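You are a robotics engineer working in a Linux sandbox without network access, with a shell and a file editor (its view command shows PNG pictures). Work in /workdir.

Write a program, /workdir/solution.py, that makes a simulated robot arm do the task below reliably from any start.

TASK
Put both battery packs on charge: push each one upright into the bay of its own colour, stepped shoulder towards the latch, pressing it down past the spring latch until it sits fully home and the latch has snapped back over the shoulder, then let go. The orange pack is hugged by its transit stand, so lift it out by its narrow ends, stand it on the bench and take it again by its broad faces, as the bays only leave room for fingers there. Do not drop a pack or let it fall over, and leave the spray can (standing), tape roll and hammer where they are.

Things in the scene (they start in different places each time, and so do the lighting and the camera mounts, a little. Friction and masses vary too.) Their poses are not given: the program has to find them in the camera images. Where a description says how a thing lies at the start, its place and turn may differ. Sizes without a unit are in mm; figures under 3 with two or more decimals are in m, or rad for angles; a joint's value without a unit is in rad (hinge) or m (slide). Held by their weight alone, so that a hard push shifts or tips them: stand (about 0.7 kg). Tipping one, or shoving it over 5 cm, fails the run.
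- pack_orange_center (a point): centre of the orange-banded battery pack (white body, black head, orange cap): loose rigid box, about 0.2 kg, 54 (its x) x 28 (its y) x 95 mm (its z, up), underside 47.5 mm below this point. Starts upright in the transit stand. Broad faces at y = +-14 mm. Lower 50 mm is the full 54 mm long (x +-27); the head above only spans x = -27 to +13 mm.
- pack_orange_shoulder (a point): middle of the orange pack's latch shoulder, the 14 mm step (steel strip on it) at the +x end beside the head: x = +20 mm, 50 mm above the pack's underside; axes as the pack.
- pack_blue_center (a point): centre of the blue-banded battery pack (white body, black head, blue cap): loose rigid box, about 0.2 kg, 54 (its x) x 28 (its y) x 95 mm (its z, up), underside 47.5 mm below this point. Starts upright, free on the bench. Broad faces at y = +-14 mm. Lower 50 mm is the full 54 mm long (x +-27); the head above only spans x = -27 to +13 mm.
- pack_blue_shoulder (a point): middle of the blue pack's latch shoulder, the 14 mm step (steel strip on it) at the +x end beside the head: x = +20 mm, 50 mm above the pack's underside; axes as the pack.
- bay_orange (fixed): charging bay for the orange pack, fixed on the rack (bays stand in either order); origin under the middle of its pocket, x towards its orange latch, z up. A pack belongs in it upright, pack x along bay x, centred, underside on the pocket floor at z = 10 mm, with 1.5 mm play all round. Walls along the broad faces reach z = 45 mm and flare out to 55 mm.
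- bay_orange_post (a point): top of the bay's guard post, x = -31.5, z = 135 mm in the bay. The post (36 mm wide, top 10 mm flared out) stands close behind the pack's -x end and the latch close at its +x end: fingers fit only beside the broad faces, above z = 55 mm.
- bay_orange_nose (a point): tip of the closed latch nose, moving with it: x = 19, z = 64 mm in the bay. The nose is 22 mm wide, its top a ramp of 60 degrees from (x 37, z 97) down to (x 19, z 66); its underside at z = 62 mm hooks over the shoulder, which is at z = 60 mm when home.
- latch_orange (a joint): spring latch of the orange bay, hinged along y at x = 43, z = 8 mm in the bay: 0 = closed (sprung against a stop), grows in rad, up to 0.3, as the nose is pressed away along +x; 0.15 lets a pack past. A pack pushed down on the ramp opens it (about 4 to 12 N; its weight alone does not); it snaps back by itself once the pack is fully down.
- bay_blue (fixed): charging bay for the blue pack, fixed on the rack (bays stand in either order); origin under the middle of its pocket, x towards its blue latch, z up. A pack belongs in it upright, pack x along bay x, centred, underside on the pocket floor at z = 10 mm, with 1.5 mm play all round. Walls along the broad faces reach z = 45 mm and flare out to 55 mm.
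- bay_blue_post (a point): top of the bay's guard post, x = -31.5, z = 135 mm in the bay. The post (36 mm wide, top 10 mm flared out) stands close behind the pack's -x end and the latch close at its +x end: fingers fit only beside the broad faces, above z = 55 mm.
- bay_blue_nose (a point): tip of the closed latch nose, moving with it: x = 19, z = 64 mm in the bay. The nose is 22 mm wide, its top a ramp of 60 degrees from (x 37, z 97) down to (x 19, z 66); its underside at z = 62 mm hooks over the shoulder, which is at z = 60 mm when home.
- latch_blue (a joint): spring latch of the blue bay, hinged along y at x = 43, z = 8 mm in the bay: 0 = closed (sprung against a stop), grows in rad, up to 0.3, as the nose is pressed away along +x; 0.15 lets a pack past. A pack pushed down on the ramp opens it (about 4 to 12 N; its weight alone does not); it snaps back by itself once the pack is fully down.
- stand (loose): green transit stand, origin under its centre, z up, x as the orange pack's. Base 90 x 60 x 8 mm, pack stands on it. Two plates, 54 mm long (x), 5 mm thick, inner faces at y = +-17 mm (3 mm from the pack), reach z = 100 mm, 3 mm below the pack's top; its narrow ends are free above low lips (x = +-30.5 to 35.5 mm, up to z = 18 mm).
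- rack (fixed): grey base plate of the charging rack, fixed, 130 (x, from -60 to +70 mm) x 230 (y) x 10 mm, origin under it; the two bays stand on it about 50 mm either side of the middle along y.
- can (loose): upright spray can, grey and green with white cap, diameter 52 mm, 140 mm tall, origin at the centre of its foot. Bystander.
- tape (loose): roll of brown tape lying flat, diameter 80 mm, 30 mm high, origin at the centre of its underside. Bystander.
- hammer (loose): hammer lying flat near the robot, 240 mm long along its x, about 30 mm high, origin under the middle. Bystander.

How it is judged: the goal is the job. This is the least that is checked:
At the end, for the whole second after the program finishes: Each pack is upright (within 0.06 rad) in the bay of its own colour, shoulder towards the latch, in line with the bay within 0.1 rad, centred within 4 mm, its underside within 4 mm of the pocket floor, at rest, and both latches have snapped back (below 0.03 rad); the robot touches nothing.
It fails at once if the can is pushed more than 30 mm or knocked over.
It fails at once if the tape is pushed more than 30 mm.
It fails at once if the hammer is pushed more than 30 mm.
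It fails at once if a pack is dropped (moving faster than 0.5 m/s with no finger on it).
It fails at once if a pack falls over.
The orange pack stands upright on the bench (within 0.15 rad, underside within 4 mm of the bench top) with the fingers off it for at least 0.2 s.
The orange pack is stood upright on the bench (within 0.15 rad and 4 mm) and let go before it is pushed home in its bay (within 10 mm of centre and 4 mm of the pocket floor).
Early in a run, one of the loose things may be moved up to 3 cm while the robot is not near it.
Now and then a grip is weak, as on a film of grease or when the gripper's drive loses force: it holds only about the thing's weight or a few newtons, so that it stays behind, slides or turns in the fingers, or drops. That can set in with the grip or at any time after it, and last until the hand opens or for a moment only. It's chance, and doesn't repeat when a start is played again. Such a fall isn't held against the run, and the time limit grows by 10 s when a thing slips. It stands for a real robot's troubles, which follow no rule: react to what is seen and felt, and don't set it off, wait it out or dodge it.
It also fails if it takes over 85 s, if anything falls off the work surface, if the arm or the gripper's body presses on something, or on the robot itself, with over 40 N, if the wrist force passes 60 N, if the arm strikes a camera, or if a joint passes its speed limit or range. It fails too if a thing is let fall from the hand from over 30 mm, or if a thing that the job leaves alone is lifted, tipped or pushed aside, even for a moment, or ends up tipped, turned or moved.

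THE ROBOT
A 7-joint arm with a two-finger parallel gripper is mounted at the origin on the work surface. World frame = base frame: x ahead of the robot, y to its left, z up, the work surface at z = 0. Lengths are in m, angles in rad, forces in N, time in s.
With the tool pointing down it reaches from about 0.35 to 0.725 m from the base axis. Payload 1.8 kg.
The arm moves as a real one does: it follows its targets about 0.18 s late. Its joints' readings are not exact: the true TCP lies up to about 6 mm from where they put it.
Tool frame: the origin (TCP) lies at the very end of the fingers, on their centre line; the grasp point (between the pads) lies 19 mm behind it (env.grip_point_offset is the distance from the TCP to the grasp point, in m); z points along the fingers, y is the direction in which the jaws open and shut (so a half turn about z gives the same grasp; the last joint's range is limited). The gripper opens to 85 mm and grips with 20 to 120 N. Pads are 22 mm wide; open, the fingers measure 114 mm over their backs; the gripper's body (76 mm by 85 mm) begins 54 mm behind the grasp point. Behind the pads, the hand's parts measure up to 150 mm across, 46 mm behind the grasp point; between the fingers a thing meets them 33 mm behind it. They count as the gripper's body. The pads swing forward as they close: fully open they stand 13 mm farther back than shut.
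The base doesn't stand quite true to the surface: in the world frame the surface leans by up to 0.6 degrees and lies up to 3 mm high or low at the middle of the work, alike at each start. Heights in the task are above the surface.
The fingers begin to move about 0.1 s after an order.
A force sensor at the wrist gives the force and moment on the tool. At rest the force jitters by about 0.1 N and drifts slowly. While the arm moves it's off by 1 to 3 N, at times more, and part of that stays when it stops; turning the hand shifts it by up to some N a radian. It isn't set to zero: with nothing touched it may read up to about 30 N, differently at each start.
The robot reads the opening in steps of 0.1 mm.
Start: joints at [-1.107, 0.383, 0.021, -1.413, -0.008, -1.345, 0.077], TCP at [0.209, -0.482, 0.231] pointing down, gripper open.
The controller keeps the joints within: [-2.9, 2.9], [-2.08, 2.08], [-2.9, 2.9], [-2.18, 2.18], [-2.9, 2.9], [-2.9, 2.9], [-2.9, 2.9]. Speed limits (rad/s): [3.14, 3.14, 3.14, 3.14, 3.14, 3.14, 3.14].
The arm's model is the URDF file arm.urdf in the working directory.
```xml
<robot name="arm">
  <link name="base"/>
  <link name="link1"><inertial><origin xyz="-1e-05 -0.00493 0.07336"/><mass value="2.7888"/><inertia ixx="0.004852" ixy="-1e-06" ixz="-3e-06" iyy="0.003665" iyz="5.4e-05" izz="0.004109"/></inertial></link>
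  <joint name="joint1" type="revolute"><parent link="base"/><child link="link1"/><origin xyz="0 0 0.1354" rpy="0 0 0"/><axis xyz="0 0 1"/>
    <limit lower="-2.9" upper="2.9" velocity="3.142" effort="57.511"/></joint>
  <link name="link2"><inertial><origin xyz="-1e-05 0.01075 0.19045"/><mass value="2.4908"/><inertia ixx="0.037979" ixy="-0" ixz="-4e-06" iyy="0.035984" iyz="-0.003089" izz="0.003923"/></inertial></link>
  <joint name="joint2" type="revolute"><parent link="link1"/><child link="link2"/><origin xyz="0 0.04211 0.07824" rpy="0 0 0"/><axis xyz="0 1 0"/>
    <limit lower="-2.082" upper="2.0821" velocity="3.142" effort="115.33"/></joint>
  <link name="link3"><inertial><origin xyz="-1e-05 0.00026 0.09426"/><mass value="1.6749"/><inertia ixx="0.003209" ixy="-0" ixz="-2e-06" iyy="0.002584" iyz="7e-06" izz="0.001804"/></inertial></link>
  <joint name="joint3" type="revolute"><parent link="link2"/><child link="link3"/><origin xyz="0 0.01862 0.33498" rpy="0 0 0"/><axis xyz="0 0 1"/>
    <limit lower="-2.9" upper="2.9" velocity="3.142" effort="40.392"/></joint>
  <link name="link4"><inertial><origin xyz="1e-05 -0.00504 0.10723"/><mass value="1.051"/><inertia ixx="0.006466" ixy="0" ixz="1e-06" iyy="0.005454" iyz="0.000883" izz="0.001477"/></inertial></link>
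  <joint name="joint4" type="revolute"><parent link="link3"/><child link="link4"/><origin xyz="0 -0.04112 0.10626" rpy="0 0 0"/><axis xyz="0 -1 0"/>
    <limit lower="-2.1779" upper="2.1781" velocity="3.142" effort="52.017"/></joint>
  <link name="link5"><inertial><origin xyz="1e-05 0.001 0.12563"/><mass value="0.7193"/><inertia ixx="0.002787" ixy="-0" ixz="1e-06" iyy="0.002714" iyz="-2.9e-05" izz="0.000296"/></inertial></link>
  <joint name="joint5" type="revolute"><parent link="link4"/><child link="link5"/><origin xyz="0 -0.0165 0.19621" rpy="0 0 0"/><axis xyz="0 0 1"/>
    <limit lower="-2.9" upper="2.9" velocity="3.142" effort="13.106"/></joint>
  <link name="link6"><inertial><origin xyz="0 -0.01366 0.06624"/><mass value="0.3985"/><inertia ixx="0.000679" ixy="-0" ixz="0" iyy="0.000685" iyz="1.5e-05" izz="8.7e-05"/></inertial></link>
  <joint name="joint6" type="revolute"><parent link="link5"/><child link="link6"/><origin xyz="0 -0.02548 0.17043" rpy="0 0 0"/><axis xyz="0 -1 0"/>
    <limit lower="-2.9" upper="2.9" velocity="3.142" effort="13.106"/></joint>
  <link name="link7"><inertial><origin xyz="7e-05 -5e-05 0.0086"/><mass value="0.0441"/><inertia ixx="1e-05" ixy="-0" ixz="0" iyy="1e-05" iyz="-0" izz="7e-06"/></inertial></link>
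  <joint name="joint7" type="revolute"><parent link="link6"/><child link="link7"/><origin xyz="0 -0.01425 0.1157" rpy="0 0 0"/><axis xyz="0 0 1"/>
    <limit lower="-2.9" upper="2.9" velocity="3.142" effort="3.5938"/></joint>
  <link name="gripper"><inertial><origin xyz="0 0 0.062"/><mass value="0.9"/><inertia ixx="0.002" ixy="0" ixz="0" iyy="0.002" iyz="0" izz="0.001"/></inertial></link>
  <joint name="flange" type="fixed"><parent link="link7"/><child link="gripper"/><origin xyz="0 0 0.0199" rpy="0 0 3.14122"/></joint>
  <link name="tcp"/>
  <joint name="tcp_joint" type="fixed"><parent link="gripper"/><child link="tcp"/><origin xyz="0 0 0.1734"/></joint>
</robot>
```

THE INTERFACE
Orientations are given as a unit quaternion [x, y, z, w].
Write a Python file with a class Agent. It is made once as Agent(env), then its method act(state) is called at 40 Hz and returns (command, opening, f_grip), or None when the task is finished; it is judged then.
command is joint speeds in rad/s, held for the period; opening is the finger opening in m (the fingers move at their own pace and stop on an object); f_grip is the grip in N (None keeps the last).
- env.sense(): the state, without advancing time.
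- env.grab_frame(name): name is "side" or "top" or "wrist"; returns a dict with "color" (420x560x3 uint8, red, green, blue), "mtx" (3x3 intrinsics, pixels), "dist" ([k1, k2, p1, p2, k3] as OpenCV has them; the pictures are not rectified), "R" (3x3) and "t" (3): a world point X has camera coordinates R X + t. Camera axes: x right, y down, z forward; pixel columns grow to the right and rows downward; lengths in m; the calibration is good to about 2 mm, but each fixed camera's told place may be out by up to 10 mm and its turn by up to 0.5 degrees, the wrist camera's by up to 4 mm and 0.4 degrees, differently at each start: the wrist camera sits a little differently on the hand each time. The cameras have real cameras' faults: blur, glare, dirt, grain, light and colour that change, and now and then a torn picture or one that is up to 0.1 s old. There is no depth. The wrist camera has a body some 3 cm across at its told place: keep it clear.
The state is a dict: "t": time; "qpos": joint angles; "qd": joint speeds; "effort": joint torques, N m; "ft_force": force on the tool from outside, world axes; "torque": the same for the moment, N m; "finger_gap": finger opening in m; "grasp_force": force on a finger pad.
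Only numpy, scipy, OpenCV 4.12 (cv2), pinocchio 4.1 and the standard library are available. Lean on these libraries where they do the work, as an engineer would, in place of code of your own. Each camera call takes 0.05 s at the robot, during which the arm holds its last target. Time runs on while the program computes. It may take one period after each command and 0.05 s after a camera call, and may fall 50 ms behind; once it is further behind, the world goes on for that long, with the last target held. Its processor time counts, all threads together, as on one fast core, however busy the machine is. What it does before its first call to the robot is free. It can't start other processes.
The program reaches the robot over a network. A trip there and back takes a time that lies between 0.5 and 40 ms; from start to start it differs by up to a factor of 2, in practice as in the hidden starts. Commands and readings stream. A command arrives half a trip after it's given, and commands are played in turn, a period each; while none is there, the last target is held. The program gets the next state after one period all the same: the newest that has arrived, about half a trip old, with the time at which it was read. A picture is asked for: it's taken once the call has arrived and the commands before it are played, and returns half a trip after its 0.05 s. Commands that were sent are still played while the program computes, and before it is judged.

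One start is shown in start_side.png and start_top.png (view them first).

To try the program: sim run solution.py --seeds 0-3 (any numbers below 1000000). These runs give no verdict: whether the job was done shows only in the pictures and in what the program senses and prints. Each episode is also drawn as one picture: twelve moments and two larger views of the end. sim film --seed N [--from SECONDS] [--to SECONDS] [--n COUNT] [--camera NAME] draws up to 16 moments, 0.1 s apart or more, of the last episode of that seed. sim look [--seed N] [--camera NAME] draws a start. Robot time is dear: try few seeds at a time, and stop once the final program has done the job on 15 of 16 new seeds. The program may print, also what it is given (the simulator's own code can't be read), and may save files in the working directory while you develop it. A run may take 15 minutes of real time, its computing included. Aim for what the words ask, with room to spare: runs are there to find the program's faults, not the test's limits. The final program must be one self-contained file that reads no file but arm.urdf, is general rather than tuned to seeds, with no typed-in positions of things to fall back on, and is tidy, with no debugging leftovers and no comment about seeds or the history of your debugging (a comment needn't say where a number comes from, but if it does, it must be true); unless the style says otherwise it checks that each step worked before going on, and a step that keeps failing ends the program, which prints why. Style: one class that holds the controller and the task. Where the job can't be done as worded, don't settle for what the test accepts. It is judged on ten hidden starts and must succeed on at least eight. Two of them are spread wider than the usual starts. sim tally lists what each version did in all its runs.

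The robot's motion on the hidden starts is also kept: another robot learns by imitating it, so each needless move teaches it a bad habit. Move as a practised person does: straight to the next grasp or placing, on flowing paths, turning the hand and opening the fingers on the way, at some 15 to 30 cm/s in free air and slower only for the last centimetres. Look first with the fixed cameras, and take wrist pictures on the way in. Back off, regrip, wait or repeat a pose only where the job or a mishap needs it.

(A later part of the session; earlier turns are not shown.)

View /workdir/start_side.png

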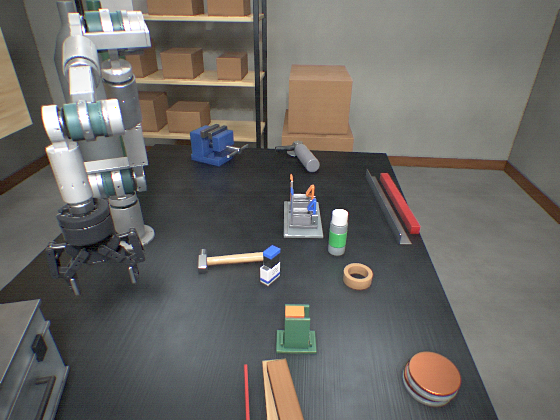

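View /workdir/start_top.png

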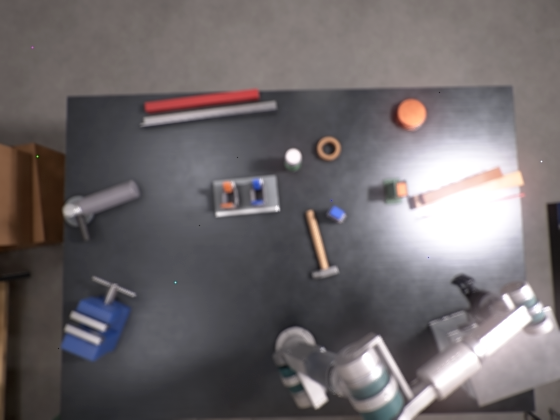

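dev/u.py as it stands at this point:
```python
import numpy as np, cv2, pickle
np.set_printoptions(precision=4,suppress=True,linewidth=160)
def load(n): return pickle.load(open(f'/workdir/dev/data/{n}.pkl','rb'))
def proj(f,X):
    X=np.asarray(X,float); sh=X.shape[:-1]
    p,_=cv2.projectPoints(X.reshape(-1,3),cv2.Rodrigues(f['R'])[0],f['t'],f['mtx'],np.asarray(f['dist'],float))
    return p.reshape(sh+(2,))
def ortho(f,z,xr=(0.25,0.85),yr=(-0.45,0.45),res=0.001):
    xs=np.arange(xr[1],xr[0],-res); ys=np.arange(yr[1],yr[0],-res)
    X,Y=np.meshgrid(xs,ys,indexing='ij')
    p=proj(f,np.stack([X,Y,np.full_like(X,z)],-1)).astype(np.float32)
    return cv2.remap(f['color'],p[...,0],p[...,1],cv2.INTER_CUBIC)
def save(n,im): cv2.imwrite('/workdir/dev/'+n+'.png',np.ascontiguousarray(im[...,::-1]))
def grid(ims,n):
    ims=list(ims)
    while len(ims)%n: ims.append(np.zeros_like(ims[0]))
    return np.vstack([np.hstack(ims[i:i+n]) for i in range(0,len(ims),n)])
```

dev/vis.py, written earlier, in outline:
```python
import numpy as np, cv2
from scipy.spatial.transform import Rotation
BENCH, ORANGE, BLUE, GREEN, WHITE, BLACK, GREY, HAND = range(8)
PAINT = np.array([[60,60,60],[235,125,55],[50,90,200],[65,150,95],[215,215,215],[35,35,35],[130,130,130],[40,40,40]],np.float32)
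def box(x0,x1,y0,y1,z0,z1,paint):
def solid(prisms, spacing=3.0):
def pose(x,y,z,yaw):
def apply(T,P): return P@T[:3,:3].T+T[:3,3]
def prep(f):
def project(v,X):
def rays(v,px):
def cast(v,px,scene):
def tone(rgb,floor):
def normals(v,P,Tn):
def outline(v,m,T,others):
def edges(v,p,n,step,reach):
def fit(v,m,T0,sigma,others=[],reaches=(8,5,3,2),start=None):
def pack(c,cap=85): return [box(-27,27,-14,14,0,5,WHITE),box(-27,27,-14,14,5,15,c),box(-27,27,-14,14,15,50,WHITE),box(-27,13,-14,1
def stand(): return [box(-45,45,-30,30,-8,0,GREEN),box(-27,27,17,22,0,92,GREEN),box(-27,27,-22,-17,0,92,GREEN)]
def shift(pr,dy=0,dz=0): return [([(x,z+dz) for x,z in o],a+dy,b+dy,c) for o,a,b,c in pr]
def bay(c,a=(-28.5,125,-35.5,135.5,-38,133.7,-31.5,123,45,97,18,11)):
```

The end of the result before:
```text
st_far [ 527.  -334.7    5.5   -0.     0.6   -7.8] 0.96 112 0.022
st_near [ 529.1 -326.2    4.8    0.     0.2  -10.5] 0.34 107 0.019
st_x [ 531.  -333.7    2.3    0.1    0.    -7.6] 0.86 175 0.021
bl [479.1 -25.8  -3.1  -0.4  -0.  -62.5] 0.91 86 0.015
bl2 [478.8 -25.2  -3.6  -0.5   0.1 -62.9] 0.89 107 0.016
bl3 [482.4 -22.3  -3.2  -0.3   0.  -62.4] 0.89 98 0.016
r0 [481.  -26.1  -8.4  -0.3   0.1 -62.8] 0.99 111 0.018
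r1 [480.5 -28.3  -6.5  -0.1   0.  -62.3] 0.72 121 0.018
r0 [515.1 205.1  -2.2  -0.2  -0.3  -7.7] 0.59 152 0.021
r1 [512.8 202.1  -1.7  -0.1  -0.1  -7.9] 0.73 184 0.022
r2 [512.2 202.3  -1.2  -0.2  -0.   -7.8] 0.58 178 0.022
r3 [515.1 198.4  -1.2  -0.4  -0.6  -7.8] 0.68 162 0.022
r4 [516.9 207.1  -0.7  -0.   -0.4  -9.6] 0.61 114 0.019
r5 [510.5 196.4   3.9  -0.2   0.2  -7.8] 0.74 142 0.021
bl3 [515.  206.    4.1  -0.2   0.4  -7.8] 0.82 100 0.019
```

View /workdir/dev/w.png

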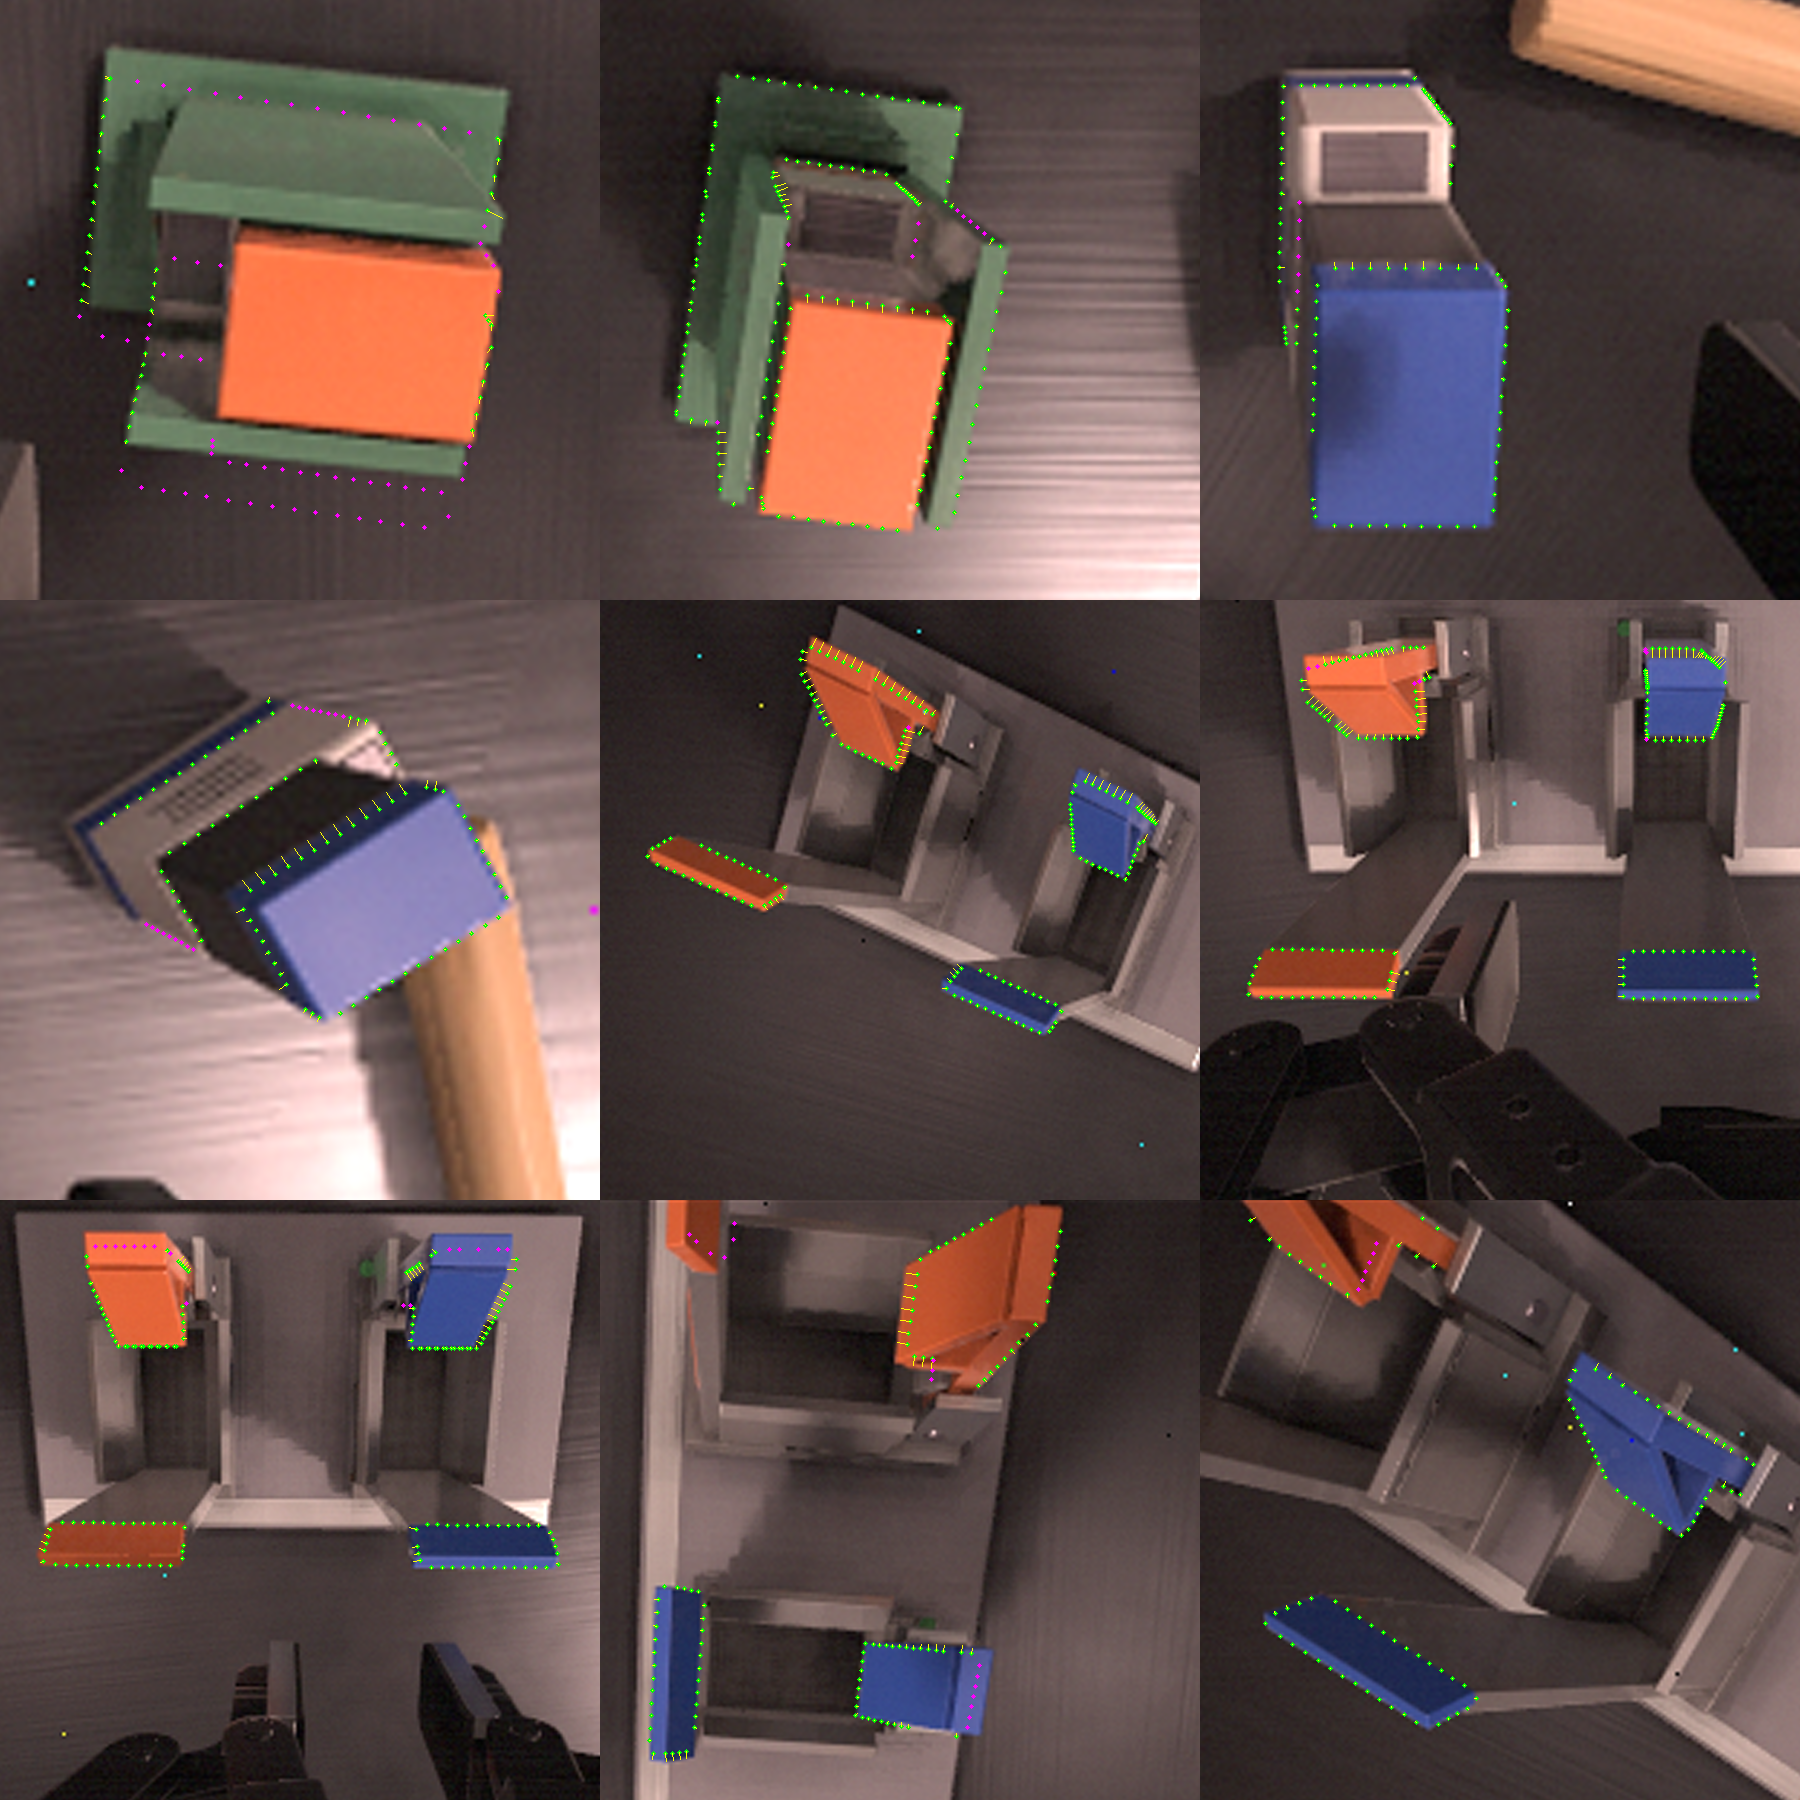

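```bash
cd /workdir/dev; cat > shape.py <<'E'
from u import *
from vis import *
def show(T): return np.r_[T[:3,3]*1000,np.degrees(Rotation.from_matrix(T[:3,:3]).as_euler('xyz'))].round(1)
def calib(mk,a,sa,views,Ts,sig,it=6,reach=3):
    a=np.array(a,float);a0=a.copy();Ts=list(Ts)
    for _ in range(it):
        m=solid(mk(a));dP=[(solid(mk(a+1e-5*e))['points']-m['points'])/1e-5 for e in np.eye(len(a))]
        H=np.diag(1/np.square(sa));g=-H@(a-a0);out=[]
        for i,v in enumerate(views):
            Ts[i],q,I=fit(v,m,Ts[i],sig,reaches=(5,reach,reach));T=Ts[i];out.append((q,I))
            P=apply(T,m['points'][I['k']]);p=project(v,P);n=I['n'];r=((I['goal']-p)*n).sum(1)
            G=np.stack([((project(v,P+1e-4*e)-p)*n).sum(1)/1e-4 for e in np.eye(3)],1);J=np.c_[G,np.cross(P-T[:3,3],G)]
            A=np.stack([((d[I['k']]@T[:3,:3].T)*G).sum(1) for d in dP],1);w=I['seen']/(1+(r/1.2)**2)
            Hp=J.T@(J*w[:,None])+np.diag(1/np.square(sig));B=A.T@(J*w[:,None])
            H=H+A.T@(A*w[:,None])-B@np.linalg.solve(Hp,B.T);g=g+A.T@(w*r)-B@np.linalg.solve(Hp,J.T@(w*r))
        a+=np.linalg.solve(H,g)
    print(a.round(1),np.sqrt(np.diag(np.linalg.inv(H))).round(2))
    for v,T,(q,I) in zip(views,Ts,out): print(v['tag'],show(T),round(q,2),np.median(abs(I['r'])).round(2))
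    return a,Ts,[draw(v,I) for v,(q,I) in zip(views,out)]
def bay2(c,a):
    return [([(a[0],a[1]),(a[2],a[3]),(a[4],a[5]),(a[6],a[7])],-a[10],a[10],c),
      box(-34.5,-28.5,-18,18,0,124,GREY),([(19,62),(37,62),(37,97),(19,66)],-a[11],a[11],c),box(37,a[8],-a[11],a[11],45,a[9],c),box(37,a[8],-a[11],a[11],10,45,HAND),
      box(-30,30,15.5,22,0,55,GREY),box(-30,30,-22,-15.5,0,55,GREY),box(28,55,11.5,17,0,45,GREY),box(28,55,-17,-11.5,0,45,GREY),box(-28,55,-15,15,0,10,GREY)]
if __name__=='__main__':
    F,L=load('fly5');V=[prep(f) for f in F];sig=[.02,.02,.02,.01,.01,.2]
    a,Tr,ims=calib(lambda a:shift(bay2(ORANGE,a),a[12])+shift(bay2(BLUE,a),-a[12]),(-28.5,125,-35.5,135.5,-38,133.7,-31.5,123,48,97,18,11,49),[1.5]*8+[5,3,1,1,5],V[8:15],[pose(.514,.202,0,-.135)]*7,sig)
    def pk(c,a): return [box(-27,27,-14,14,0,a[0],WHITE),box(-27,27,-14,14,a[0],a[1],c),box(-27,27,-14,14,a[1],50,WHITE),box(-27,13,-14,14,50,a[2],BLACK),box(-27-a[3],13+a[3],-14-a[3],14+a[3],a[2],95,c)]
    a,Tb,ims2=calib(lambda a:pk(BLUE,a),(5,15,82,0),[5,5,5,1],V[6:13],[pose(.48,-.025,-.003,-1.09)]*7,sig)
    a,Ts,ims3=calib(lambda a:pk(ORANGE,a)+stand(),(5,15,82,0),[5,5,5,1],V[3:6],[pose(.528,-.334,.005,-.135)]*3,sig)
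    save('w',grid([ims[i] for i in (0,3,4,5)]+[ims2[1],ims2[5],ims2[6]]+ims3[1:],3))
    pickle.dump([(V[8:15],Tr),(V[6:13],Tb),(V[3:6],Ts)],open('data/fits5.pkl','wb'))
E
python3 shape.py
```

View /workdir/dev/w.png

```text
[-28.  123.9 -34.4 134.1 -37.4 132.3 -32.3 123.2  45.9  97.6  17.7  10.8  46.8] [0.52 0.73 0.73 0.97 0.62 0.82 1.06 1.31 0.28 0.59 0.21 0.12 0.43]
bl3 [514.2 200.2   8.2  -0.5   0.9  -7.6] 0.82 0.14
r0 [513.8 199.1   9.7  -0.7   0.8  -7.6] 1.0 0.14
r1 [513.4 198.6   9.   -0.8   1.   -7.7] 0.92 0.14
r2 [513.5 198.8   7.9  -0.9   1.1  -7.6] 0.91 0.19
r3 [513.7 198.8   8.6  -1.    0.8  -7.6] 0.92 0.16
r4 [512.8 204.    8.4  -0.6   0.4  -7.7] 1.0 0.11
r5 [510.2 198.1   9.3  -1.    0.9  -7.6] 0.93 0.18
[ 6.5 15.5 81.6  0.1] [0.48 0.41 0.4  0.1 ]
bl [477.4 -25.1  -5.5  -0.9  -0.  -62.6] 0.9 0.19
bl2 [478.3 -25.3  -4.9  -0.6  -0.3 -62.7] 0.95 0.15
bl3 [481.4 -22.7  -2.9  -1.2   0.1 -62.2] 0.97 0.08
r0 [480.2 -27.1 -12.   -0.4   0.4 -62.3] 0.99 0.27
r1 [480.7 -27.4  -4.6  -0.7  -0.1 -62.2] 0.84 0.16
r2 [480.8 -27.2  -3.9  -0.9  -0.1 -62.2] 0.88 0.09
r3 [481.5 -27.1  -2.6  -0.9  -0.1 -62.3] 0.93 0.09
[ 5.  15.  89.1  0. ] [5.   5.   1.07 0.14]
st_far [ 526.9 -334.5    4.4   -0.2    1.    -7.7] 0.98 0.11
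st_near [ 527.  -334.9    6.1    0.     1.    -7.6] 0.95 0.11
st_x [ 531.  -333.8    1.8    0.1   -0.1   -7.7] 0.87 0.26
```

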